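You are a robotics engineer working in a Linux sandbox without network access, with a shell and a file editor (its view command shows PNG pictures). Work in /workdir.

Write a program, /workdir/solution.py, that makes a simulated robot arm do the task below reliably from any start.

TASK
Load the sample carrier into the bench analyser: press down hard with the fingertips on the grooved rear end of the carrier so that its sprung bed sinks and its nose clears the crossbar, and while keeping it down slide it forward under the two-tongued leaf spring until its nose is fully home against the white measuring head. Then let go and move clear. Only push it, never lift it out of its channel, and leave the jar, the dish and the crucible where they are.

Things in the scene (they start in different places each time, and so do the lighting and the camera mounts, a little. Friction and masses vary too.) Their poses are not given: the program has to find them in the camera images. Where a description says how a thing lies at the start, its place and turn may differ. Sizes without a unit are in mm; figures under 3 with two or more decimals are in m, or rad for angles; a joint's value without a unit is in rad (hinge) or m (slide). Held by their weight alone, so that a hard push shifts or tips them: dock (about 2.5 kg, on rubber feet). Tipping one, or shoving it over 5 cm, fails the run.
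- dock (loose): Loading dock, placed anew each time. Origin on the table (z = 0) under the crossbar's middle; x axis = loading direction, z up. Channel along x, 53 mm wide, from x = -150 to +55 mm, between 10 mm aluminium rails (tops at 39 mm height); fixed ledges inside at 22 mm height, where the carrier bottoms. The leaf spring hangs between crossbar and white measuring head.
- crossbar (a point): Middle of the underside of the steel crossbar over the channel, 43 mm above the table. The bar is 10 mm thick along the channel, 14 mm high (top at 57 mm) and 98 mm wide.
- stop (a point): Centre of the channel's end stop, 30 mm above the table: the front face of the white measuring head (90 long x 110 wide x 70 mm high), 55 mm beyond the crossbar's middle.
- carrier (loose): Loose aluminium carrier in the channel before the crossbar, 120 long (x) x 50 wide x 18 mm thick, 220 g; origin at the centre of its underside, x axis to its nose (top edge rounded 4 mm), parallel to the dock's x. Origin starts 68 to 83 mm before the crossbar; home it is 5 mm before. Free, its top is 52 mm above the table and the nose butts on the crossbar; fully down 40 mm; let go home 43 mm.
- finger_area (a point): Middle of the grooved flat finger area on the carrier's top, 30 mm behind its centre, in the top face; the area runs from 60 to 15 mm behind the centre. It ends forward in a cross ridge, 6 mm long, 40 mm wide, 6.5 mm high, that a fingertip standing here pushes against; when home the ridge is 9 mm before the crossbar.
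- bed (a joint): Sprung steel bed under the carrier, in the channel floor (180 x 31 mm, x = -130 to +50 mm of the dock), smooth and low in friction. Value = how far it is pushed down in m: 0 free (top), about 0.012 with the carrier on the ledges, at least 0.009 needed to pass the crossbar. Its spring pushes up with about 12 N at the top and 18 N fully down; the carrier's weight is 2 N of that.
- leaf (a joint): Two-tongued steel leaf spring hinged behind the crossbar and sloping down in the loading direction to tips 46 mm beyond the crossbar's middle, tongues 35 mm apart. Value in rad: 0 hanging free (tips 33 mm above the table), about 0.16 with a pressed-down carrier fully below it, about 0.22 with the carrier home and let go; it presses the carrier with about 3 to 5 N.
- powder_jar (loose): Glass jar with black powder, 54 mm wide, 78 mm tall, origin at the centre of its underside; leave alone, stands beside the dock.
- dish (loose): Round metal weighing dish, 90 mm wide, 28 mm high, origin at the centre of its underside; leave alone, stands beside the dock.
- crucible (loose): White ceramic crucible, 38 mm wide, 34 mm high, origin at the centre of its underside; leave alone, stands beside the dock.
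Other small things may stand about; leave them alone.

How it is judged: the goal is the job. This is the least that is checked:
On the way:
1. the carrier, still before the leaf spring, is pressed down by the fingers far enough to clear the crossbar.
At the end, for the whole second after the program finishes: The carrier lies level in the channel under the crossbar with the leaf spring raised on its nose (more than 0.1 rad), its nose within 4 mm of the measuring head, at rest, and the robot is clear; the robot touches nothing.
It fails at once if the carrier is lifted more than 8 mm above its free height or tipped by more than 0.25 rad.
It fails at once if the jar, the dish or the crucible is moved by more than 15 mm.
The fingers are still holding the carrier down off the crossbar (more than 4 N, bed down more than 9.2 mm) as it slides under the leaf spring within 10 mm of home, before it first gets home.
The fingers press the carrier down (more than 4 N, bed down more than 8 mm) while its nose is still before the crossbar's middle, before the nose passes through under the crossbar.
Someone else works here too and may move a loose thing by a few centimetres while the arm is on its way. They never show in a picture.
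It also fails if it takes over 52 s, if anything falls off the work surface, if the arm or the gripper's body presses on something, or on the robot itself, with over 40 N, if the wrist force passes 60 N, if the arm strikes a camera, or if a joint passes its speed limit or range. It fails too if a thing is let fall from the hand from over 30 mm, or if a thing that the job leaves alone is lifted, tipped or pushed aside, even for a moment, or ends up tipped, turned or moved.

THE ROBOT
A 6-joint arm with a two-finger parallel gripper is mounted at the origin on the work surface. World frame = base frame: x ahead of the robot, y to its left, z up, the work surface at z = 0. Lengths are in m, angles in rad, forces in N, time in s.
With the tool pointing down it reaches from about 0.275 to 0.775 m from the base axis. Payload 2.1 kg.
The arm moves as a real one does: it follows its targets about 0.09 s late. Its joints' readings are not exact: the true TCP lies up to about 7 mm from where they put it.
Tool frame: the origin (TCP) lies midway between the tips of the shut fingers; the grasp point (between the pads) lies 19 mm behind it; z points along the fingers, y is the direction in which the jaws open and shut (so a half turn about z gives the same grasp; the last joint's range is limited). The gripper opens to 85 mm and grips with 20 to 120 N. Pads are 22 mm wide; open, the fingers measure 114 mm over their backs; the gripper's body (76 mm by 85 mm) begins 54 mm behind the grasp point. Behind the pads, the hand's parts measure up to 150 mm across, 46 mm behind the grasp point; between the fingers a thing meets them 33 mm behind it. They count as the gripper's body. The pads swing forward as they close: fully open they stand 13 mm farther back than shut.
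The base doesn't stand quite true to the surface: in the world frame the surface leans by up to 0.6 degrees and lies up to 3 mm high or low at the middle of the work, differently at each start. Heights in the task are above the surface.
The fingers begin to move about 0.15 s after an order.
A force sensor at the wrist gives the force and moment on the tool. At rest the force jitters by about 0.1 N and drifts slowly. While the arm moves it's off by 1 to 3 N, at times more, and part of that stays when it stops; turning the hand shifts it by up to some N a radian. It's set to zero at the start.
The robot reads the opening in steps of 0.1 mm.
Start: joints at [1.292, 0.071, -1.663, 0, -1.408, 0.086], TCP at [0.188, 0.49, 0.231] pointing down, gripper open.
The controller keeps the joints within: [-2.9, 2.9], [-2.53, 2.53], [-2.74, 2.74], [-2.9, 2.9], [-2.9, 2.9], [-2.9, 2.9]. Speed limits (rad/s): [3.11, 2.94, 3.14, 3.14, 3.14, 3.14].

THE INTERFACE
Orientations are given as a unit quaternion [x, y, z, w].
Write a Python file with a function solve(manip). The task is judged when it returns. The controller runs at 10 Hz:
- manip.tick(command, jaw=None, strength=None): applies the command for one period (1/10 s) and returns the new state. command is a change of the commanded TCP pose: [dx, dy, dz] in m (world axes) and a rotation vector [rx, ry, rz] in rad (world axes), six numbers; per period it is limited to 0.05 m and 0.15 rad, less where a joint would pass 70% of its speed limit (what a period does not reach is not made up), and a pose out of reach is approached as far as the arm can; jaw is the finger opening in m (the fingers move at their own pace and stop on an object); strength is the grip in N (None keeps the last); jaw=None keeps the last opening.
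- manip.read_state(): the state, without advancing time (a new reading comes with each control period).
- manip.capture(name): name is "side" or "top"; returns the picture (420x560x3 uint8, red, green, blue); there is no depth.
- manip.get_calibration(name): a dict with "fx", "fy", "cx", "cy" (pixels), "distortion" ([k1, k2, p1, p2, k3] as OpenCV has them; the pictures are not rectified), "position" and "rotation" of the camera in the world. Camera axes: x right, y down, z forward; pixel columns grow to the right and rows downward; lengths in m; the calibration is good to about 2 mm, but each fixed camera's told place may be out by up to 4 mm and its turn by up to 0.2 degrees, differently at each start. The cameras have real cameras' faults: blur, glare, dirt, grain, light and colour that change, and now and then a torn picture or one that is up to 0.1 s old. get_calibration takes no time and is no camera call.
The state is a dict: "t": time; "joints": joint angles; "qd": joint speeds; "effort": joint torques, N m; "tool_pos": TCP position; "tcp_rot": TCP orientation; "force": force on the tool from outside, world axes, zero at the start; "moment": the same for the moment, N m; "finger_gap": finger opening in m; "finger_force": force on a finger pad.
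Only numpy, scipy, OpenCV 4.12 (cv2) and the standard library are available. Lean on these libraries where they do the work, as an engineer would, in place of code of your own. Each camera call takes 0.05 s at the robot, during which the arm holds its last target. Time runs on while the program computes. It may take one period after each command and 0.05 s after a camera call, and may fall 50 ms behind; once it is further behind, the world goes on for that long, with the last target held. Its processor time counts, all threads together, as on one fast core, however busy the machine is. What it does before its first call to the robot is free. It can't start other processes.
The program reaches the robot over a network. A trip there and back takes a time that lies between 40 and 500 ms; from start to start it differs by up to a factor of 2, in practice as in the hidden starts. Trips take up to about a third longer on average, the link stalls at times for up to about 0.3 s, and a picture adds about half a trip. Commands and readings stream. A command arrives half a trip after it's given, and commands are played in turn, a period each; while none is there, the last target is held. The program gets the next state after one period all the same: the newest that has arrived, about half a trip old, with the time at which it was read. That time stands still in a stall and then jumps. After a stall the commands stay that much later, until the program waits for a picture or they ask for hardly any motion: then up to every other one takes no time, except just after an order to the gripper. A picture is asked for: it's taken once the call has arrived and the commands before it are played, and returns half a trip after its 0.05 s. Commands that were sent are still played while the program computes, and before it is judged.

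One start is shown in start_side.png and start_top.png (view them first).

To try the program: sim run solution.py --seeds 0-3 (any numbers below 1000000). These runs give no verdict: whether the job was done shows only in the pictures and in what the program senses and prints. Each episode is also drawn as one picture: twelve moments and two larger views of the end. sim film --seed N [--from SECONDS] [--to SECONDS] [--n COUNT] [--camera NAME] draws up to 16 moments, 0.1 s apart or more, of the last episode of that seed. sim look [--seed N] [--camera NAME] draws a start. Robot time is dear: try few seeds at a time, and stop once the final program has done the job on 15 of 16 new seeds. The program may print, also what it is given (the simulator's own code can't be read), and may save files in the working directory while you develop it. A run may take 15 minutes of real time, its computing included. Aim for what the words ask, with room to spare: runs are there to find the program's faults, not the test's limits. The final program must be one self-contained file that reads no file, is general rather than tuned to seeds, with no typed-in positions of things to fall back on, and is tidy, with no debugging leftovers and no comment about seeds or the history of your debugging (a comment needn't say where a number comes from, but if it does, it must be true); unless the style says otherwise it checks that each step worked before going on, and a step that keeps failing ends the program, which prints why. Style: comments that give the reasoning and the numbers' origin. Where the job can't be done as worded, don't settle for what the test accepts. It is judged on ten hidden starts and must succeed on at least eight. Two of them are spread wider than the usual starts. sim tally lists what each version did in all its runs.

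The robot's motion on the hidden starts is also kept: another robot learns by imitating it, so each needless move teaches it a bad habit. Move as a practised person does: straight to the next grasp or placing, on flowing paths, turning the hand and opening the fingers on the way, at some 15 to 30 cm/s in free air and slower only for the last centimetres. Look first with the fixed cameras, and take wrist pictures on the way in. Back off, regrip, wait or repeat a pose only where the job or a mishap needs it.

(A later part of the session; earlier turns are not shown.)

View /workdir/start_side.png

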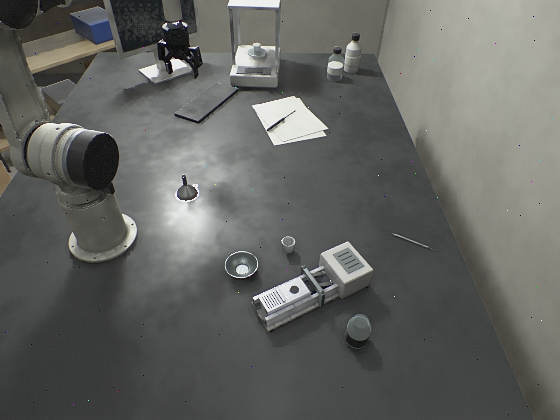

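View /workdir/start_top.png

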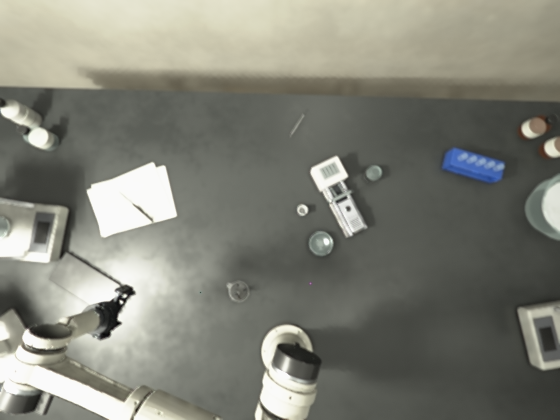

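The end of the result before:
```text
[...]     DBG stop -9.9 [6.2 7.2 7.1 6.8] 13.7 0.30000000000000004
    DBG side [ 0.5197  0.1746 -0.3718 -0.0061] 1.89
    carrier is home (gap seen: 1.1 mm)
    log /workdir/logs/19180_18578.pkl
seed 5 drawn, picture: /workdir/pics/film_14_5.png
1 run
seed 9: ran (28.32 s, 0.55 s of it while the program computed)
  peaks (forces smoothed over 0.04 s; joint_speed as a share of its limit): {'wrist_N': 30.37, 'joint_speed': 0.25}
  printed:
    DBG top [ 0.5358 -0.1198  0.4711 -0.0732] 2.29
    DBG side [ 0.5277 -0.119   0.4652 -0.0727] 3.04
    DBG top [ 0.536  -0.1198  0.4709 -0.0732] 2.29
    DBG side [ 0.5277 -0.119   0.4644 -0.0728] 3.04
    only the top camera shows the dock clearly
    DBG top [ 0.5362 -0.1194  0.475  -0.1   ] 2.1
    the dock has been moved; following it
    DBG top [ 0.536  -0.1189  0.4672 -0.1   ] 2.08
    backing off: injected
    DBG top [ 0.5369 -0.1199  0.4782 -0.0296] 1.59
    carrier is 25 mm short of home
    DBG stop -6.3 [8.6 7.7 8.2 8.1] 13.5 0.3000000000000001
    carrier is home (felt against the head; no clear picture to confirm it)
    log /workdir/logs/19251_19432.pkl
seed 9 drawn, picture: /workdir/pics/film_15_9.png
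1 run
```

```bash
cd /workdir; sed -i '/print("DBG/d' solution.py; cat solution.py; python - <<'E'
import glob,pickle,numpy as np
for f in sorted(glob.glob('old/1[89]*')):
    L=pickle.load(open(f,'rb'))['log'];P=np.array([s['tool_pos'] for c,s in L]);F=np.array([s['force'] for c,s in L])
    i=np.argmax(F[:,2]>20);d=np.linalg.norm(P[:,:2]-P[i,:2],axis=1);j=i+np.argmax(d[i:]>.003);k=i+np.argmax(np.where(P[i:,2]<P[i,2]+.002,np.hypot(*F[i:,:2].T)*(d[i:]>.05),0))
    print(f,'height over ledge mm %.2f..%.2f'%((P[j:k,2].min()-P[i,2])*1e3,(P[j:k,2].max()-P[i,2])*1e3),'Fz %.1f..%.1f'%(F[j:k,2].min(),F[j:k,2].max()),'push %.1f'%np.hypot(*F[k,:2]),'ledge %.1f'%(P[i,2]*1e3))
E
```

```text
"""Load the sample carrier into the bench analyser.

Find the dock with the two fixed cameras, bring the shut fingertips over the
carrier's grooves, look once more in case the dock was moved, press the carrier
down, slide it home, lift off, and check the result in a last picture.
Lengths are in m, angles in rad, forces in N.
"""
from collections import namedtuple

import cv2
import numpy as np
from scipy.ndimage import map_coordinates
from scipy.optimize import minimize
from scipy.spatial.transform import Rotation

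# ---------------------------------------------------------------------------
# Geometry, in the dock's frame (x = loading direction, 0 at the crossbar)
# ---------------------------------------------------------------------------
# From the task's description.
HEAD_X, HEAD_HALF, HEAD_TOP = 0.100, (0.045, 0.055), 0.070
CARRIER_HALF = (0.060, 0.025)
# The carrier's top: free, held by the crossbar, and down on the ledges.
TOP_FREE, TOP_HELD, TOP_DOWN = 0.052, 0.043, 0.040
# The carrier's centre: with the nose 2 mm under the crossbar, and home.
ENTERED_X, HOME_X = -0.063, -0.005
# It starts between -83 and -68 mm; it is looked for well beyond that.
START_SLIDES = (-0.100, -0.064)
# Measured in rectified pictures: the grey vent panel on the head, and the
# dark round well in the carrier (from the carrier's centre).
PANEL_X, PANEL_HALF = 0.105, (0.025, 0.035)
WELL_X, WELL_RADIUS = 0.028, 0.011

# The grooves run from 60 to 15 mm behind the carrier's centre.  Aiming the
# 22 mm wide pads at their middle leaves 11 mm either way for camera and arm errors.
FINGER_X = -0.038
# So the pads can slip at most this far before the ridge catches them.
MAX_SLIP = 0.025
# Height errors add up to 13 mm: arm 7, surface 3, and its lean about 3.
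HEIGHT_DOUBT = 0.013
# The last look is taken here: above the ridge even with that error, yet so
# near that the arm is no longer "on its way" afterwards.
HOVER_Z = 0.085

PERIOD = 0.1
ATTEMPTS = 3
UP = np.array([0.0, 0.0, 1.0])

# x, y, yaw: the dock in the world.  slide: the carrier's centre along the channel.
Dock = namedtuple("Dock", "x y yaw slide")


class StepFailed(Exception):
    """A step did not work; the message says why."""


def turn(yaw):
    c, s = np.cos(yaw), np.sin(yaw)
    return np.array([[c, -s], [s, c]])


def wrap(angle):
    return (angle + np.pi) % (2 * np.pi) - np.pi


def carrier_top(slide):
    """Height of the carrier's top when the fingers are off it."""
    return TOP_HELD if slide > ENTERED_X else TOP_FREE


def loading_direction(dock):
    return np.array([np.cos(dock.yaw), np.sin(dock.yaw), 0.0])


def over_grooves(dock, z):
    return np.array([dock.x, dock.y, z]) + (dock.slide + FINGER_X) * loading_direction(dock)


def difference(a, b):
    """a - b for two Docks, as an array."""
    return np.array([a.x - b.x, a.y - b.y, wrap(a.yaw - b.yaw), a.slide - b.slide])


def agree(a, b):
    """Whether two views of the dock differ by no more than two cameras' errors can."""
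    return np.all(np.abs(difference(a, b)) < [0.025, 0.025, 0.04, 0.005])


# ---------------------------------------------------------------------------
# Vision: fit the dock's known edges to a picture
# ---------------------------------------------------------------------------
def rectangle_edges(centre_x, half, step):
    """Points on a rectangle's sides (not its blurred corners), and outward normals."""
    points, normals = [], []
    for axis in (0, 1):
        reach = half[1 - axis] - 0.004
        for along in np.linspace(-reach, reach, int(2 * reach / step) + 1):
            for sign in (-1, 1):
                normal = sign * np.eye(2)[axis]
                points.append(normal * half[axis] + along * np.eye(2)[1 - axis] + [centre_x, 0])
                normals.append(normal)
    return np.array(points), np.array(normals)


def head_edges():
    """Edges on the head's top; each normal points to the brighter side."""
    panel, panel_out = rectangle_edges(PANEL_X, PANEL_HALF, step=0.005)
    rim, rim_out = rectangle_edges(HEAD_X, HEAD_HALF, step=0.008)
    return np.vstack([panel, rim]), np.vstack([panel_out, -rim_out])


def carrier_edges():
    """Edges on the carrier's top; each normal points to the brighter side."""
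    angles = np.linspace(0, 2 * np.pi, 28, endpoint=False)
    well_out = np.c_[np.cos(angles), np.sin(angles)]
    rim, rim_out = rectangle_edges(0, CARRIER_HALF, step=0.006)
    return (np.vstack([well_out * WELL_RADIUS + [WELL_X, 0], rim]),
            np.vstack([well_out, -rim_out]))


HEAD_EDGES, CARRIER_EDGES = head_edges(), carrier_edges()


class EdgeMap:
    """A picture's brightness gradient on a level plane, indexed [world x, world y].

    The gradient is divided by its local strength, so a faint edge in glare
    counts about as much as a strong one, whatever the light.
    """

    def __init__(self, grey, calib, height, centre, half, cell):
        self.cell = cell
        self.corner = np.subtract(centre, half)
        rows, columns = (int(2 * h / cell) for h in half)
        # initUndistortRectifyMap accepts any 3x3 map from output cells to camera rays.
        plane = np.array([[0, cell, self.corner[0]], [cell, 0, self.corner[1]], [0, 0, height]])
        plane[:, 2] -= calib["position"]
        to_ray = Rotation.from_quat(calib["rotation"]).as_matrix().T @ plane
        lens = np.array([[calib["fx"], 0, calib["cx"]], [0, calib["fy"], calib["cy"]], [0, 0, 1]])
        u, v = cv2.initUndistortRectifyMap(lens, np.asarray(calib["distortion"], float), np.eye(3),
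                                           np.linalg.inv(to_ray), (columns, rows), cv2.CV_32FC1)
        flat = cv2.remap(grey, u, v, cv2.INTER_CUBIC, borderMode=cv2.BORDER_REPLICATE)
        # A pixel covers 3 to 4 mm of the bench; smooth by half of that.
        flat = cv2.GaussianBlur(flat, (0, 0), max(0.0018 / cell, 0.7))
        # In grey levels per mm (Sobel's kernel weighs 8 per cell).
        grad = np.dstack([cv2.Sobel(flat, -1, 0, 1), cv2.Sobel(flat, -1, 1, 0)]) / (8000 * cell)
        power = cv2.GaussianBlur((grad ** 2).sum(2), (0, 0), 0.007 / cell)
        # The floor of 1 level per mm keeps the grain on plain surfaces small.
        self.grad = (grad / np.sqrt(power + 1.0)[..., None]).astype(np.float32)

    def score(self, edges, origin, yaw):
        """How well the edges, placed at this pose, meet edges in the picture."""
        rot = turn(yaw)
        cells = ((edges[0] @ rot.T + origin - self.corner) / self.cell).T
        normals = edges[1] @ rot.T
        return sum(map_coordinates(self.grad[..., i], cells, order=1) * normals[:, i]
                   for i in (0, 1)).mean()


def head_candidates(grey, calib, centre, half, yaws, count):
    """The likeliest (centre, yaw) of the head in a region, by template matching."""
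    cell, radius = 0.004, 18  # 18 cells hold the head's half diagonal of 71 mm
    edge_map = EdgeMap(grey, calib, HEAD_TOP, centre, np.add(half, radius * cell), cell)
    scores = []
    for yaw in yaws:
        template = np.zeros((2 * radius + 1, 2 * radius + 1, 2), np.float32)
        cells = np.rint((HEAD_EDGES[0] - [HEAD_X, 0]) @ turn(yaw).T / cell).astype(int) + radius
        np.add.at(template, tuple(cells.T), HEAD_EDGES[1] @ turn(yaw).T)
        scores.append(cv2.matchTemplate(edge_map.grad, template, cv2.TM_CCORR))
    scores = np.array(scores)
    for _ in range(count):
        k, i, j = np.unravel_index(scores.argmax(), scores.shape)
        yield edge_map.corner + cell * (np.array([i, j]) + radius), yaws[k]
        # Strike out only like poses: the nearly square head also fits a quarter or
        # half turn off, and it takes the carrier to tell these apart.
        alike = np.abs(wrap(yaws - yaws[k])) < 0.45
        scores[alike, max(i - 3, 0):i + 4, max(j - 3, 0):j + 4] = -np.inf


def fit_dock(grey, calib, head, yaw, slides, carrier_hidden):
    """Refine a rough pose of the head to a Dock; returns its score and it.

    slides: the least and the greatest value the carrier's slide can have.
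    """
    head_map = EdgeMap(grey, calib, HEAD_TOP, head, (0.09, 0.09), 0.0015)
    behind = head - 0.15 * turn(yaw)[:, 0]
    carrier_maps = {top: EdgeMap(grey, calib, top, behind, (0.15, 0.15), 0.0015)
                    for top in map(carrier_top, slides)}

    def cost(p):
        axis, slide = turn(p[2])[:, 0], np.clip(p[3], *slides)
        origin = p[:2] - HEAD_X * axis
        head_score = head_map.score(HEAD_EDGES, origin, p[2])
        if carrier_hidden:
            return -2 * head_score  # doubled, to be on the scale of the sum below
        carrier_map = carrier_maps[carrier_top(slide)]
        return -head_score - carrier_map.score(CARRIER_EDGES, origin + slide * axis, p[2])

    start = min((np.array([*head, a, s]) for a in yaw + np.radians(np.arange(-10, 11, 2))
                 for s in np.linspace(*slides, 9)), key=cost)
    simplex = np.vstack([start, start + np.diag([0.003, 0.003, 0.02, -0.003])])
    fit = minimize(cost, start, method="Nelder-Mead",
                   options=dict(initial_simplex=simplex, xatol=2e-4, fatol=1e-3, maxfev=250))
    origin = fit.x[:2] - HEAD_X * turn(fit.x[2])[:, 0]
    return -fit.fun, Dock(*origin, wrap(fit.x[2]), np.clip(fit.x[3], *slides))


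def find_dock(grey, calib, near, slides, carrier_hidden=False):
    """The best (score, Dock) in a picture: close to `near`, or anywhere if that is None."""
    if near is None:
        # All that the arm reaches ahead of it, at any turn.
        region = (0.55, 0.0), (0.35, 0.55), np.radians(np.arange(0, 360, 10)), 6
    else:
        head = np.array([near.x, near.y]) + HEAD_X * loading_direction(near)[:2]
        region = head, (0.1, 0.1), near.yaw + np.radians(np.arange(-40, 41, 10)), 2
    return max(fit_dock(grey, calib, head, yaw, slides, carrier_hidden)
               for head, yaw in head_candidates(grey, calib, *region))


class Eyes:
    """Finds the dock with the fixed cameras, and finds it again when asked."""

    # In 160 practice pictures the dock mostly scored 2 to 3.4, and nothing else over 1.
    MIN_SCORE = 1.4

    def __init__(self, manip):
        self.manip = manip
        self.errors = {}  # for each camera that sees the dock: its view minus the best estimate

    def look(self, camera, near, slides, carrier_hidden=False):
        grey = self.manip.capture(camera).astype(np.float32).mean(2)
        calib = self.manip.get_calibration(camera)
        score, dock = find_dock(grey, calib, near, slides, carrier_hidden)
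        return score, dock if score > self.MIN_SCORE else None

    def survey(self):
        """The dock, as two pictures agree on it: one of each camera, if both can see it."""
        before = None
        for _ in range(ATTEMPTS + 1):
            top_score, top = self.look("top", None, START_SLIDES)
            side_score, side = self.look("side", top, START_SLIDES)
            if top and side and agree(top, side):
                # The slanted side view turns height errors into place errors, so it
                # counts less for the place; being the sharper one, it gives the slide.
                gap = difference(top, side)
                side_error = -gap * [0.65, 0.65, 0.5, 0.0]
                self.errors = {"side": side_error, "top": side_error + gap}
                return Dock(*(side - side_error))
            # Glare can wash the dock out of one camera's view.
            camera, dock = ("top", top) if top_score > side_score else ("side", side)
            if dock and before and agree(dock, before):
                print(f"only the {camera} camera shows the dock clearly")
                self.errors = {camera: np.zeros(4)}
                return dock
            before = dock
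        raise StepFailed("cannot find the dock in the pictures")

    def find_again(self, camera, dock, slides, carrier_hidden=False):
        """The dock as it stands now, some centimetres at most from where it was; or None."""
        if camera in self.errors:
            for _ in range(2):  # a picture may be torn
                _, seen = self.look(camera, dock, slides, carrier_hidden)
                if seen:
                    seen = Dock(*(seen - self.errors[camera]))
                    return seen._replace(slide=dock.slide) if carrier_hidden else seen
        return None


# ---------------------------------------------------------------------------
# Motion
# ---------------------------------------------------------------------------
class Arm:
    """Keeps the commanded pose, the newest reading, and the delay between the two."""

    def __init__(self, manip):
        self.manip = manip
        self.state = manip.read_state()
        self.target = np.array(self.state["tool_pos"], float)
        self.attitude = Rotation.from_quat(self.state["tcp_rot"])
        self.force_zero = np.zeros(3)
        self.fresh = True  # False while the link stalls and readings repeat
        self.lag = 0.8     # s from a command to its reading; the worst case until measured

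    @property
    def position(self):
        return np.asarray(self.state["tool_pos"])

    @property
    def force(self):
        return np.asarray(self.state["force"]) - self.force_zero

    def tare(self):
        self.state = self.manip.read_state()
        self.force_zero = np.array(self.state["force"], float)

    def step(self, move, spin=(0.0, 0.0, 0.0)):
        # The fingers stay shut, and firmly, so that they act as one stiff pusher.
        state = self.manip.tick([*move, *spin], jaw=0.0, strength=120.0)
        self.fresh = state["t"] > self.state["t"]
        self.state = state
        self.target = self.target + move
        self.attitude = Rotation.from_rotvec(spin) * self.attitude

    def glide(self, via, goal, speed, yaw=None):
        """Move on a smooth curve that heads for `via` and ends at `goal`.

        With a yaw, the hand turns on the way to point down with the jaws across
        that direction: both pads then meet the ridge edge-on, and the hand is
        narrow towards the crossbar and the head.
        """
        u = np.linspace(0, 1, 100)[:, None]
        curve = (1 - u) ** 2 * self.target + 2 * u * (1 - u) * via + u ** 2 * goal
        # Skirt the zone round the base that the arm cannot reach (275 mm).
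        curve[:, :2] *= np.maximum(1.0, 0.29 / np.hypot(*curve.T[:2]))[:, None]
        arc = np.r_[0, np.cumsum(np.linalg.norm(np.diff(curve, axis=0), axis=1))]
        spin = np.zeros(3)
        if yaw is not None:
            spin = (Rotation.from_euler("xz", [np.pi, yaw]) * self.attitude.inv()).as_rotvec()
        # A steady pace (turning at 1 rad/s at most), eased in and out over 0.6 s.
        ticks = int(np.ceil(max(arc[-1] / speed, np.linalg.norm(spin), PERIOD) / PERIOD))
        pace = np.convolve(np.ones(ticks), np.hanning(8)[1:-1])
        pace /= pace.sum()
        points = np.column_stack([np.interp(np.cumsum(pace) * arc[-1], arc, c) for c in curve.T])
        lags = []
        for i, (point, share) in enumerate(zip(points, pace)):
            self.step(point - self.target, share * spin)
            # The path point nearest to the reading tells how old its command is.
            seen = np.linalg.norm(points - self.position, axis=1).argmin()
            if seen >= 3:
                lags.append((i - seen) * PERIOD)
        if len(lags) >= 10:
            self.lag = max(np.mean(lags), 2 * PERIOD)


def easing_stride(arm, room, creep, pace, tick):
    """One period's travel towards something to be found by feel.

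    The speed builds up to `pace` over 0.4 s and dies down to `creep` as the
    `room` known to be free runs out.  Beyond that room the arm only moves
    while readings keep arriving.
    """
    speed = max(creep, min(room / 0.25, pace * min(1.0, (tick + 1) * PERIOD / 0.4)))
    return speed * PERIOD if arm.fresh or room > speed * PERIOD else 0.0


# ---------------------------------------------------------------------------
# The job
# ---------------------------------------------------------------------------
def approach(arm, dock):
    """Swing over to hover above the grooves, turning the hand on the way."""
    # Curving down from 20 cm keeps the fingers well above the 78 mm jar until
    # they are over the dock.
    via = over_grooves(dock, min(arm.target[2], 0.20))
    arm.glide(via, over_grooves(dock, HOVER_Z), 0.28, dock.yaw)


def confirm_place(arm, eyes, dock):
    """Returns the dock once a picture shows its grooves under the hovering fingers."""
    for _ in range(ATTEMPTS + 1):
        # From above, the arm now hides the carrier but not the head.
        seen = (eyes.find_again("side", dock, START_SLIDES)
                or eyes.find_again("top", dock, START_SLIDES, carrier_hidden=True))
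        if seen is None:
            raise StepFailed("lost sight of the dock")
        goal = over_grooves(seen, HOVER_Z)
        if np.linalg.norm(goal - arm.target) < 0.004 and abs(wrap(seen.yaw - dock.yaw)) < 0.03:
            return seen
        print("the dock has been moved; following it")
        dock = seen
        arm.glide((arm.target + goal) / 2, goal, 0.15, dock.yaw)
    raise StepFailed("the dock does not stay in one place")


def press_down(arm, dock):
    """Press the carrier onto the ledges; returns the fingertips' height there.

    The arm is stiff (16 N/mm measured) and its readings are late, so it must
    meet the ledges at a creep.  They lie the bed's give below the first touch,
    so it is always safe to command that far below the last free reading.
    """
    top = carrier_top(dock.slide)
    give = top - TOP_DOWN
    touch_force = 4.0    # the spring pushes back with about 10 N from the first touch
    bottom_force = 20.0  # and with about 16 N fully down; more than that is the ledges
    sag = 0.001          # which holds the arm this far above its target
    creep = min(0.0006 / arm.lag, 0.002)  # 0.6 mm, or 10 N, at most is under way unseen
    pace = min(0.015 / arm.lag, 0.06)     # slow enough for the readings to keep up
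    arm.tare()
    if arm.state["finger_gap"] > 0.003:
        raise StepFailed("the fingers did not shut")
    free_z = arm.position[2]
    for tick in range(150):
        z, load = arm.position[2], arm.force[2]
        if load < touch_force:
            free_z = z
        depth = free_z - z
        if load > bottom_force and depth > give - 0.001:
            return z
        if load > bottom_force + 10:
            raise StepFailed(f"met something hard after only {depth * 1000:.1f} mm of give")
        # The readings are some mm apart, so the depth may look that much too great.
        if free_z < top - HEIGHT_DOUBT - 0.002 or depth > give + 0.012:
            break
        room = arm.target[2] - (min(free_z, top + HEIGHT_DOUBT) - give - sag)
        arm.step(-UP * easing_stride(arm, room, creep, pace, tick))
    raise StepFailed("did not feel the carrier sink onto the ledges")


def slide_home(arm, dock, ledge_z):
    """Slide the pressed-down carrier forward until the head stops it.

    The pictures give the carrier's travel to about 1.5 mm.  The hand's may be
    longer: against the leaf spring the fingertips tend to slip along the
    grooves until the ridge catches them.  So the end is found by feel.
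    """
    ahead = loading_direction(dock)
    home = arm.target @ ahead + HOME_X - dock.slide
    # Along the channel the arm yields at about 5 N/mm (measured), so the 2 mm
    # under way unseen add 10 N: too little to shove 2.5 kg on rubber feet.
    creep = min(0.002 / arm.lag, 0.008)
    # With the arm's sag the carrier then rides about half a millimetre above the
    # ledges.  A lean of 0.6 degrees (0.8 mm over the travel) neither jams it on
    # them nor lets it near the crossbar, which it would meet 3 mm above them.
    hold_z = ledge_z - 0.0003
    drags = []
    for tick in range(200):
        to_go, push = home - arm.position @ ahead, -arm.force @ ahead
        if arm.fresh and tick * PERIOD > arm.lag + 0.2:  # earlier readings show the press
            if arm.position[2] > ledge_z + 0.002:
                raise StepFailed("the carrier did not stay down")
            if arm.force[2] > 24.0:  # dragging hard on the ledges: ease off slowly
                hold_z += 0.0003 * PERIOD / arm.lag
            if to_go > 0.004 or not drags:
                if push > 22.0:  # three times the usual drag
                    raise StepFailed(f"the carrier jams {to_go * 1000:.0f} mm short of home")
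                drags.append(push)
            # The last drags include the leaf spring's; 4 N more is beyond the noise.
            elif push > np.median(drags[-4:]) + 4.0:
                return
        if to_go < -MAX_SLIP - 0.005:
            break
        stride = easing_stride(arm, home - arm.target @ ahead, creep, 0.05, tick)
        arm.step(ahead * stride + UP * (hold_z - arm.target[2]))
    raise StepFailed("did not feel the carrier reach the head")


def lift_off(arm, dock):
    """Rise straight off the carrier, so as not to drag it, then curve back out of the view."""
    ahead = loading_direction(dock)
    # Take the wind-up out of the arm, or it would spring forward as it comes free.
    arm.step(ahead * np.clip((arm.position - arm.target) @ ahead, -0.03, 0.0) + UP * 0.001)
    arm.glide(arm.target + UP * 0.08, arm.target + UP * 0.12 - ahead * 0.05, 0.2)


def look_from_aside(arm, eyes, dock, slides):
    """After a mishap with no clear side view: take the arm out of the top camera's way."""
    # Half a radian round the base, to the side of the dock away from the side camera.
    goal = np.r_[turn(0.5) @ arm.target[:2], 0.20]
    arm.glide(np.r_[arm.target[:2], 0.20], goal, 0.28)
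    seen = eyes.find_again("top", dock, slides) or eyes.find_again("side", dock, slides)
    if seen is None:
        raise StepFailed("neither camera shows the dock any more")
    return seen


def load_carrier(arm, eyes):
    dock = eyes.survey()
    for attempt in range(ATTEMPTS):
        approach(arm, dock)
        pressed_at, felt_home = None, False
        try:
            if attempt == 0:  # later attempts start from a close, fresh look
                dock = confirm_place(arm, eyes, dock)
            ledge_z = press_down(arm, dock)
            pressed_at = arm.position
            slide_home(arm, dock, ledge_z)
            felt_home = True
        except StepFailed as error:
            print("backing off:", error)
        # The carrier has come as far as the hand, less any slip.  Knowing this keeps
        # the empty channel from being taken for it in the next picture.
        travel = 0.0 if pressed_at is None else np.linalg.norm((arm.position - pressed_at)[:2])
        slides = np.minimum(dock.slide + travel + np.array([-MAX_SLIP, 0.005]),
                            [HOME_X - 0.010, HOME_X + 0.003])
        lift_off(arm, dock)
        seen = eyes.find_again("side", dock, slides)
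        if seen is None and felt_home:
            print("carrier is home (felt against the head; no clear picture to confirm it)")
            return
        dock = seen or look_from_aside(arm, eyes, dock, slides)
        gap = HOME_X - dock.slide
        if gap < 0.003:  # 4 mm are allowed; the rest is left for the picture's error
            print(f"carrier is home (gap seen: {gap * 1000:.1f} mm)")
            return
        print(f"carrier is {gap * 1000:.0f} mm short of home")
    raise StepFailed(f"the carrier is not home after {ATTEMPTS} attempts")


def solve(manip):
    try:
        load_carrier(Arm(manip), Eyes(manip))
    except StepFailed as error:
        print("giving up:", error)
old/18047_5629.pkl height over ledge mm -0.16..0.96 Fz 10.3..14.7 push 10.8 ledge 37.9
old/18050_5630.pkl height over ledge mm -0.28..1.01 Fz 10.0..14.4 push 16.8 ledge 34.2
old/18055_5627.pkl height over ledge mm -0.58..0.48 Fz 10.1..14.9 push 16.8 ledge 36.5
old/18996_14494.pkl height over ledge mm -0.25..0.92 Fz 9.6..13.9 push 15.6 ledge 35.1
old/19000_14497.pkl height over ledge mm 0.26..0.69 Fz 11.2..16.4 push 17.5 ledge 37.4
old/19002_14491.pkl height over ledge mm -0.07..0.76 Fz 11.0..20.4 push 23.4 ledge 33.0
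old/19002_14492.pkl height over ledge mm -0.67..0.70 Fz 10.6..16.1 push 19.9 ledge 38.8
old/19036_15370.pkl height over ledge mm 0.19..0.96 Fz 9.8..14.1 push 15.8 ledge 36.6
```

```bash
cd /workdir; sed -i 's/hold_z = ledge_z - 0.0003$/hold_z = ledge_z - 0.0005/' solution.py; grep -n "hold_z =" solution.py; sim run solution.py --seeds 1000-1007 | tee run1.txt
```

```text
423:    hold_z = ledge_z - 0.0005
seed 1000: ran (15.05 s, 0.25 s of it while the program computed)
  peaks (forces smoothed over 0.04 s; joint_speed as a share of its limit): {'wrist_N': 35.27, 'joint_speed': 0.21}
  printed:
    carrier is home (gap seen: 0.1 mm)
seed 1001: ran (19.46 s, 0.38 s of it while the program computed)
  peaks (forces smoothed over 0.04 s; joint_speed as a share of its limit): {'wrist_N': 26.81, 'joint_speed': 0.26}
  printed:
    carrier is home (gap seen: 0.6 mm)
seed 1002: ran (13.94 s, 0.3 s of it while the program computed)
  peaks (forces smoothed over 0.04 s; joint_speed as a share of its limit): {'wrist_N': 28.43, 'joint_speed': 0.26}
  printed:
    carrier is home (gap seen: 1.6 mm)
seed 1003: ran (15.65 s, 0.29 s of it while the program computed)
  peaks (forces smoothed over 0.04 s; joint_speed as a share of its limit): {'wrist_N': 26.86, 'joint_speed': 0.21}
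  printed:
    carrier is home (gap seen: 0.8 mm)
seed 1004: ran (16.06 s, 0.43 s of it while the program computed)
  peaks (forces smoothed over 0.04 s; joint_speed as a share of its limit): {'wrist_N': 37.73, 'joint_speed': 0.3}
  printed:
    carrier is home (gap seen: 1.7 mm)
seed 1005: ran (16.05 s, 0.35 s of it while the program computed)
  peaks (forces smoothed over 0.04 s; joint_speed as a share of its limit): {'wrist_N': 28.71, 'joint_speed': 0.19}
  printed:
    carrier is home (gap seen: 1.0 mm)
seed 1006: ran (15.24 s, 0.36 s of it while the program computed)
  peaks (forces smoothed over 0.04 s; joint_speed as a share of its limit): {'wrist_N': 30.68, 'joint_speed': 0.2}
  printed:
    carrier is home (gap seen: 0.1 mm)
seed 1007: ran (14.29 s, 0.37 s of it while the program computed)
  peaks (forces smoothed over 0.04 s; joint_speed as a share of its limit): {'wrist_N': 27.61, 'joint_speed': 0.2}
  printed:
    carrier is home (gap seen: 0.3 mm)
seed 1000 drawn, picture: /workdir/pics/film_23_1000.png
seed 1001 drawn, picture: /workdir/pics/film_23_1001.png
seed 1002 drawn, picture: /workdir/pics/film_23_1002.png
seed 1003 drawn, picture: /workdir/pics/film_23_1003.png
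seed 1004 drawn, picture: /workdir/pics/film_23_1004.png
seed 1005 drawn, picture: /workdir/pics/film_23_1005.png
seed 1006 drawn, picture: /workdir/pics/film_23_1006.png
seed 1007 drawn, picture: /workdir/pics/film_23_1007.png
8 run
```

```bash
cd /workdir; sim run solution.py --seeds 1008-1015 | grep -v drawn; python -c "
import cv2,glob,numpy as np
for k in (0,1):
    t=[]
    for s in range(1000+8*k,1008+8*k):
        im=cv2.imread(glob.glob(f'pics/film_*_{s}.png')[0])
        a=cv2.resize(im[:225,:300],(600,450),interpolation=cv2.INTER_CUBIC)[130:370,200:480];b=im[675:,600:][130:370,200:480]
        o=cv2.resize(np.hstack([a,b]),None,fx=1.75,fy=1.75,interpolation=cv2.INTER_CUBIC);cv2.putText(o,str(s),(5,25),0,.8,(0,255,255),2);t.append(o)
    cv2.imwrite(f'e{k}.png',np.vstack([np.hstack(t[i:i+2]) for i in range(0,8,2)]))"
```

View /workdir/e0.png

View /workdir/e1.png

```text
seed 1008: ran (14.45 s, 0.33 s of it while the program computed)
  peaks (forces smoothed over 0.04 s; joint_speed as a share of its limit): {'wrist_N': 32.09, 'joint_speed': 0.21}
  printed:
    carrier is home (gap seen: 1.1 mm)
seed 1009: ran (14.13 s, 0.42 s of it while the program computed)
  peaks (forces smoothed over 0.04 s; joint_speed as a share of its limit): {'wrist_N': 27.11, 'joint_speed': 0.2}
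  printed:
    carrier is home (gap seen: 0.3 mm)
seed 1010: ran (14.36 s, 0.36 s of it while the program computed)
  peaks (forces smoothed over 0.04 s; joint_speed as a share of its limit): {'wrist_N': 27.43, 'joint_speed': 0.25}
  printed:
    carrier is home (felt against the head; no clear picture to confirm it)
seed 1011: ran (13.37 s, 0.33 s of it while the program computed)
  peaks (forces smoothed over 0.04 s; joint_speed as a share of its limit): {'wrist_N': 25.94, 'joint_speed': 0.19}
  printed:
    carrier is home (gap seen: 0.4 mm)
seed 1012: ran (12.81 s, 0.34 s of it while the program computed)
  peaks (forces smoothed over 0.04 s; joint_speed as a share of its limit): {'wrist_N': 28.11, 'joint_speed': 0.19}
  printed:
    carrier is home (gap seen: 0.8 mm)
seed 1013: ran (14.97 s, 0.31 s of it while the program computed)
  peaks (forces smoothed over 0.04 s; joint_speed as a share of its limit): {'wrist_N': 26.85, 'joint_speed': 0.28}
  printed:
    carrier is home (gap seen: 0.7 mm)
seed 1014: ran (13.85 s, 0.33 s of it while the program computed)
  peaks (forces smoothed over 0.04 s; joint_speed as a share of its limit): {'wrist_N': 28.01, 'joint_speed': 0.21}
  printed:
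    carrier is home (gap seen: -1.0 mm)
seed 1015: ran (15.35 s, 0.42 s of it while the program computed)
  peaks (forces smoothed over 0.04 s; joint_speed as a share of its limit): {'wrist_N': 27.54, 'joint_speed': 0.19}
  printed:
    carrier is home (gap seen: 0.9 mm)
8 run
```

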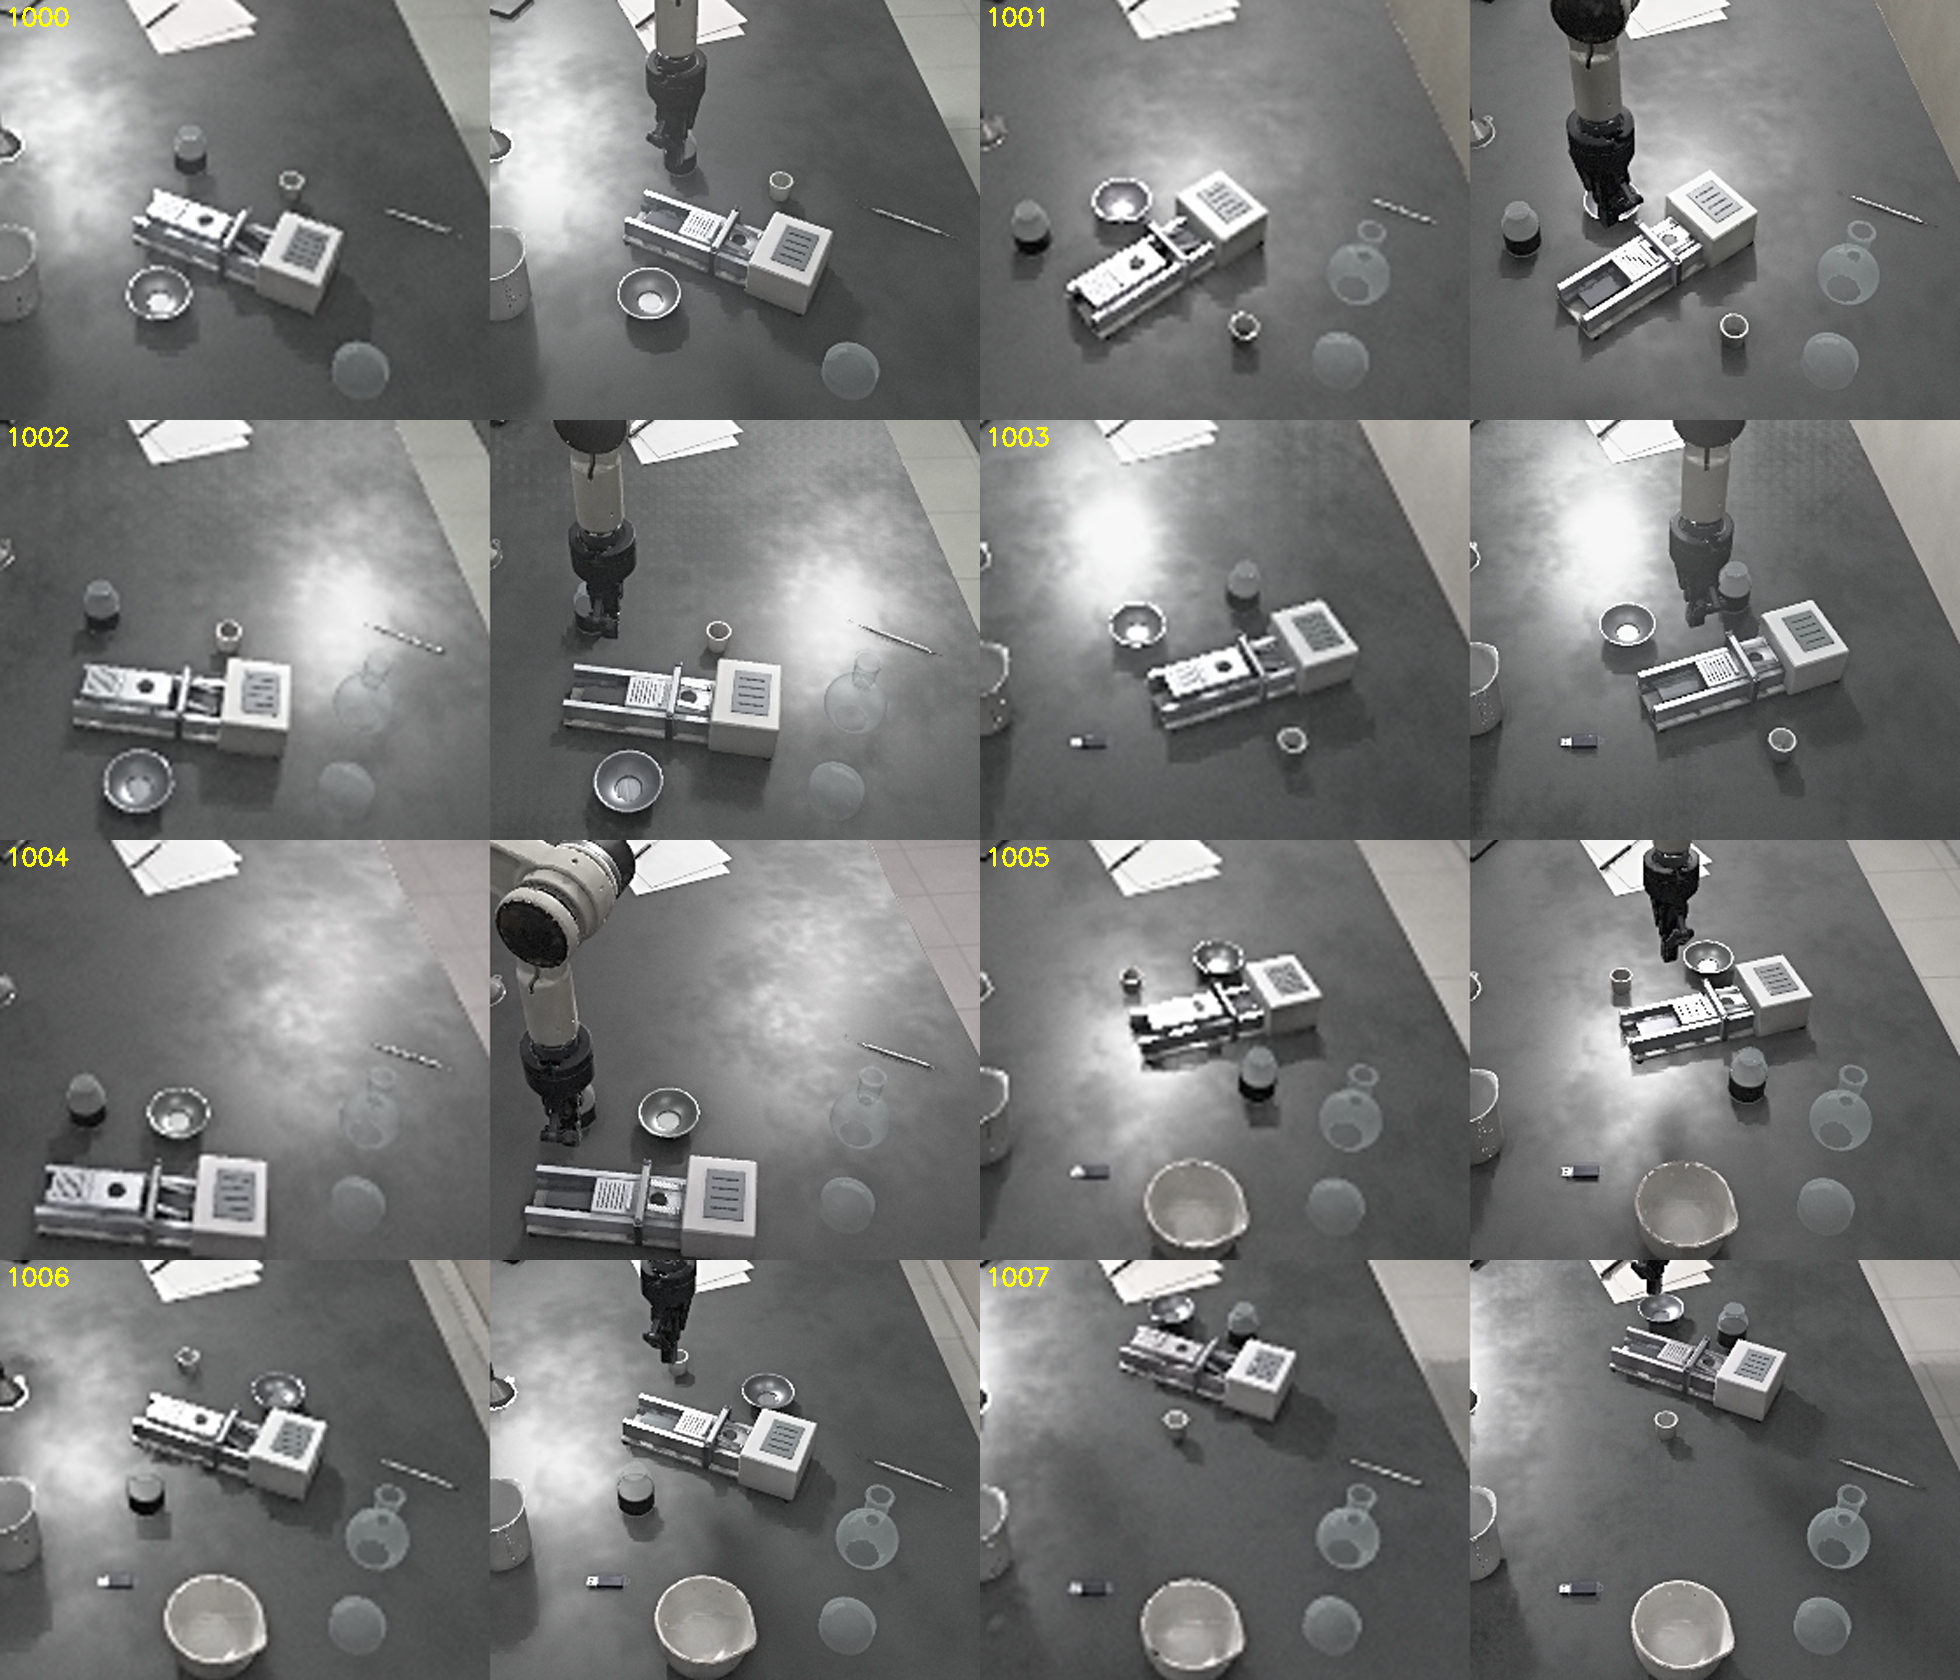

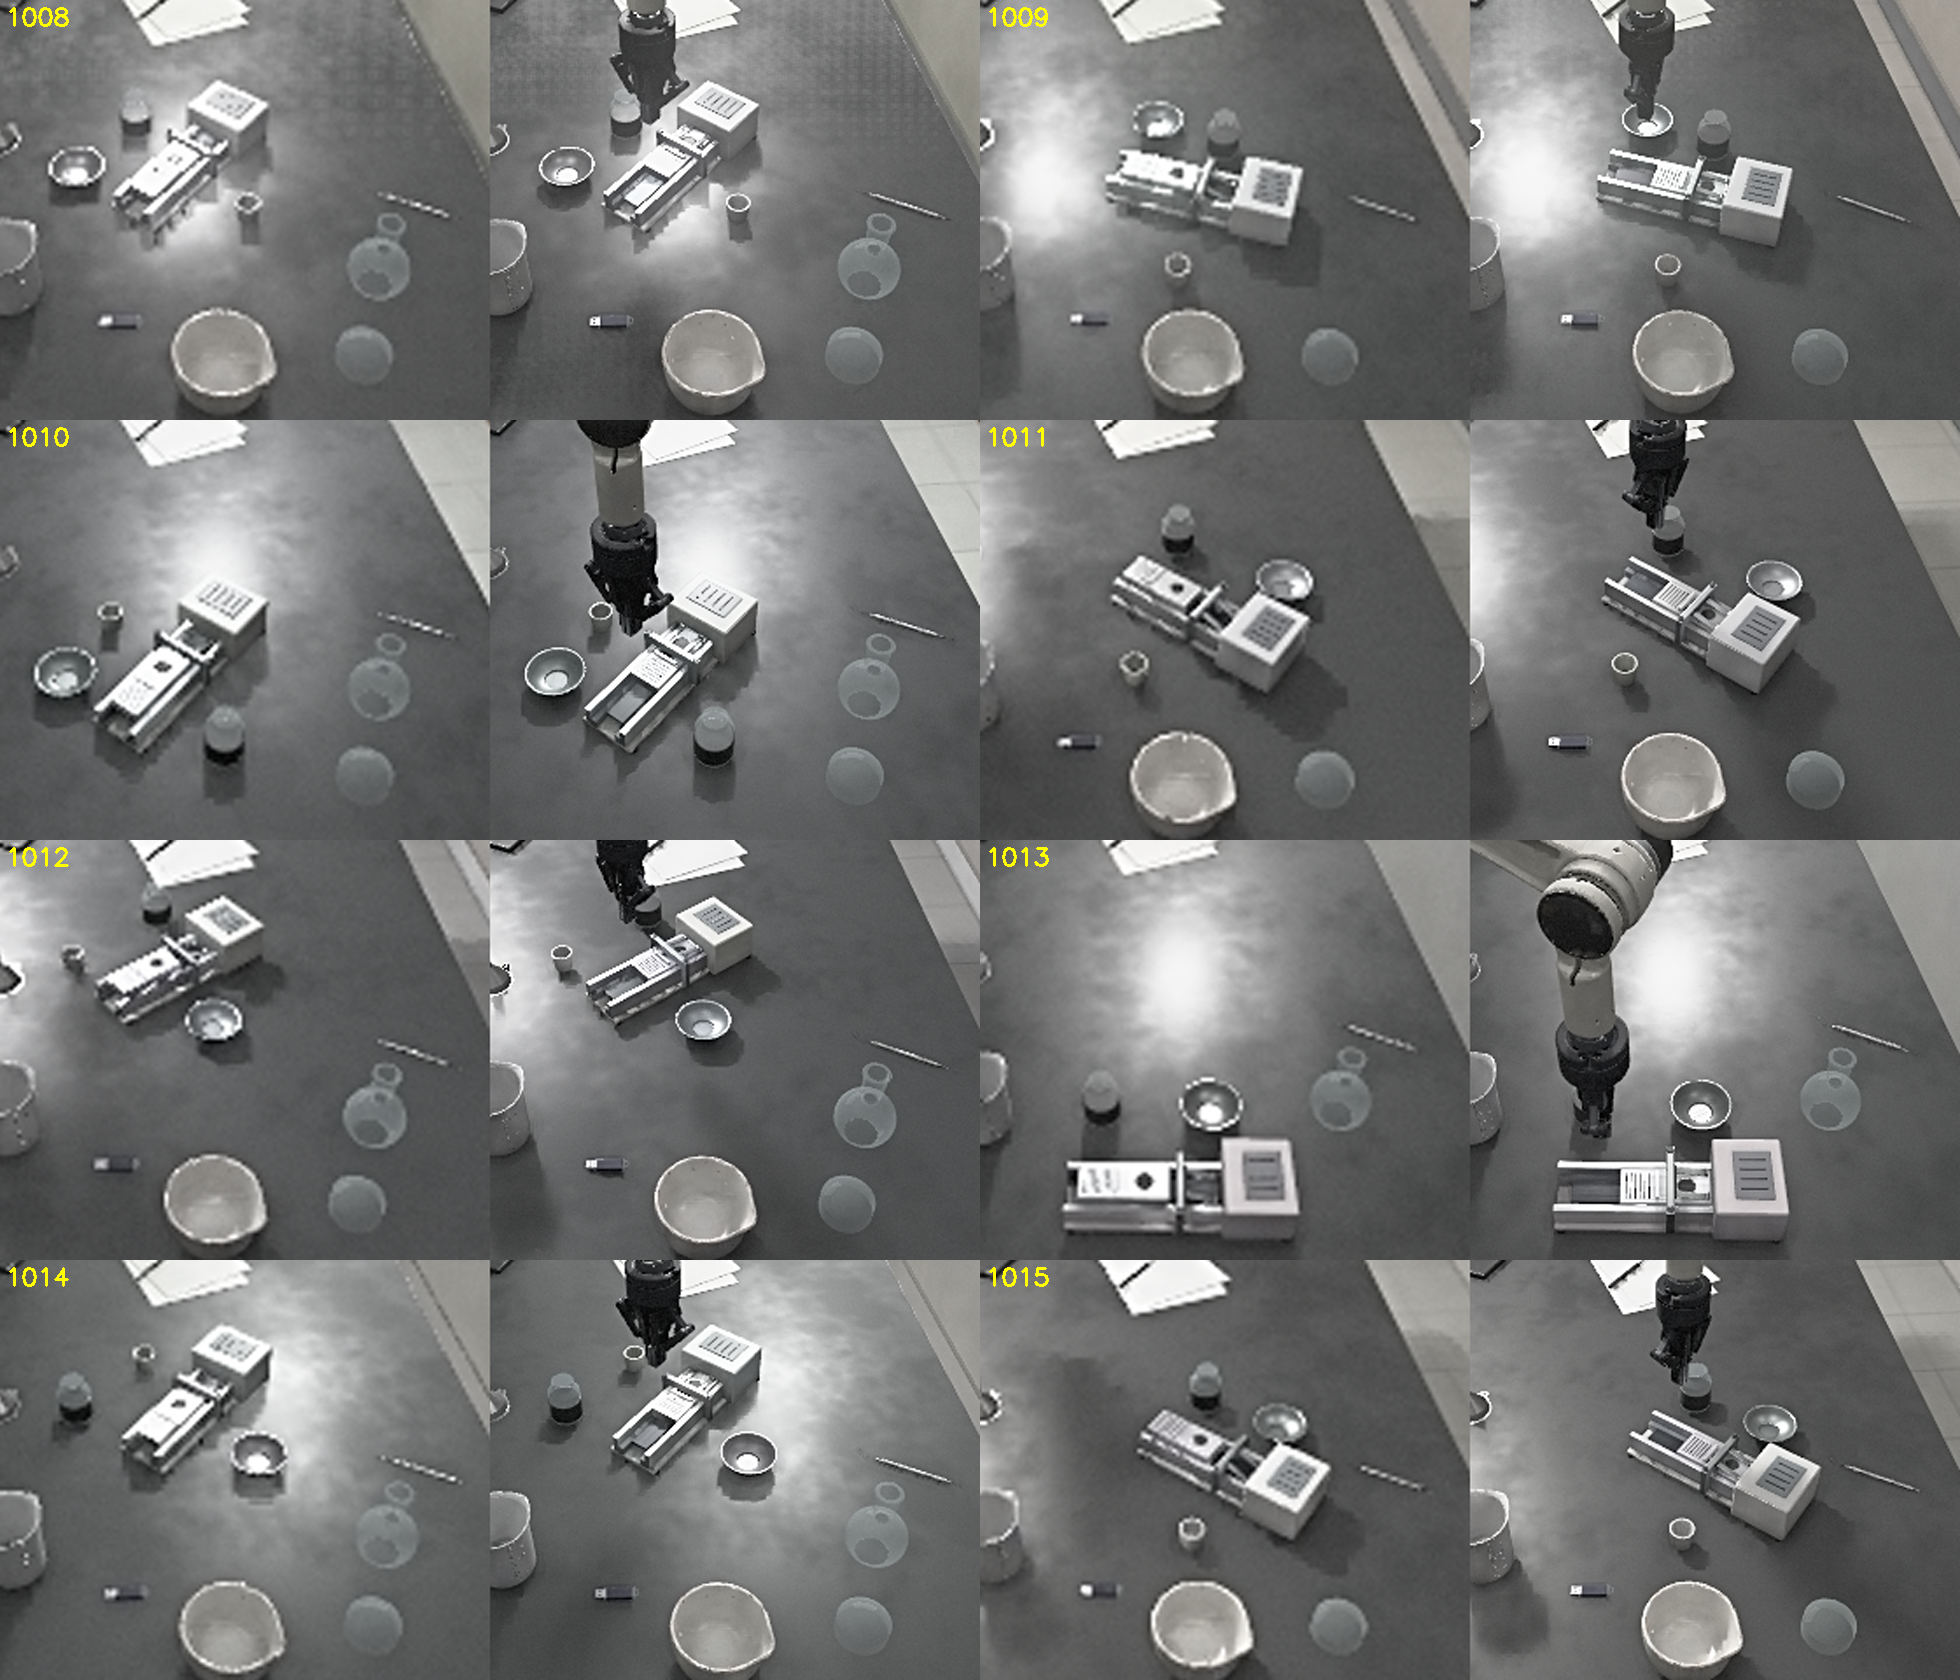

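```bash
cd /workdir; sim tally solution.py | tail -15; grep -ciE "dbg|seed|open\(" solution.py
```

```text
version 1, grab.py: 4 runs, on seeds 0-3; peak wrist force 0 N, highest fall 0 mm, largest shift of a thing to be left alone 0 mm
version 2, exp.py: 1 runs, on seeds 3; peak wrist force 55 N, highest fall 0 mm, largest shift of a thing to be left alone 0 mm
version 3, exp.py: 3 runs, on seeds 0-2; peak wrist force 28 N, highest fall 0 mm, largest shift of a thing to be left alone 0 mm
version 4, exp.py: 5 runs, on seeds 18,44,54,71,74; peak wrist force 32 N, highest fall 0 mm, largest shift of a thing to be left alone 0 mm
version 5, exp.py: 1 runs, on seeds 5; peak wrist force 30 N, highest fall 0 mm, largest shift of a thing to be left alone 0 mm
version 6, exp.py: 1 runs, on seeds 9; peak wrist force 30 N, highest fall 0 mm, largest shift of a thing to be left alone 0 mm
version 7, solution.py as it stands: 16 runs, on seeds 1000-1015; peak wrist force 38 N, highest fall 0 mm, largest shift of a thing to be left alone 0 mm
0
```

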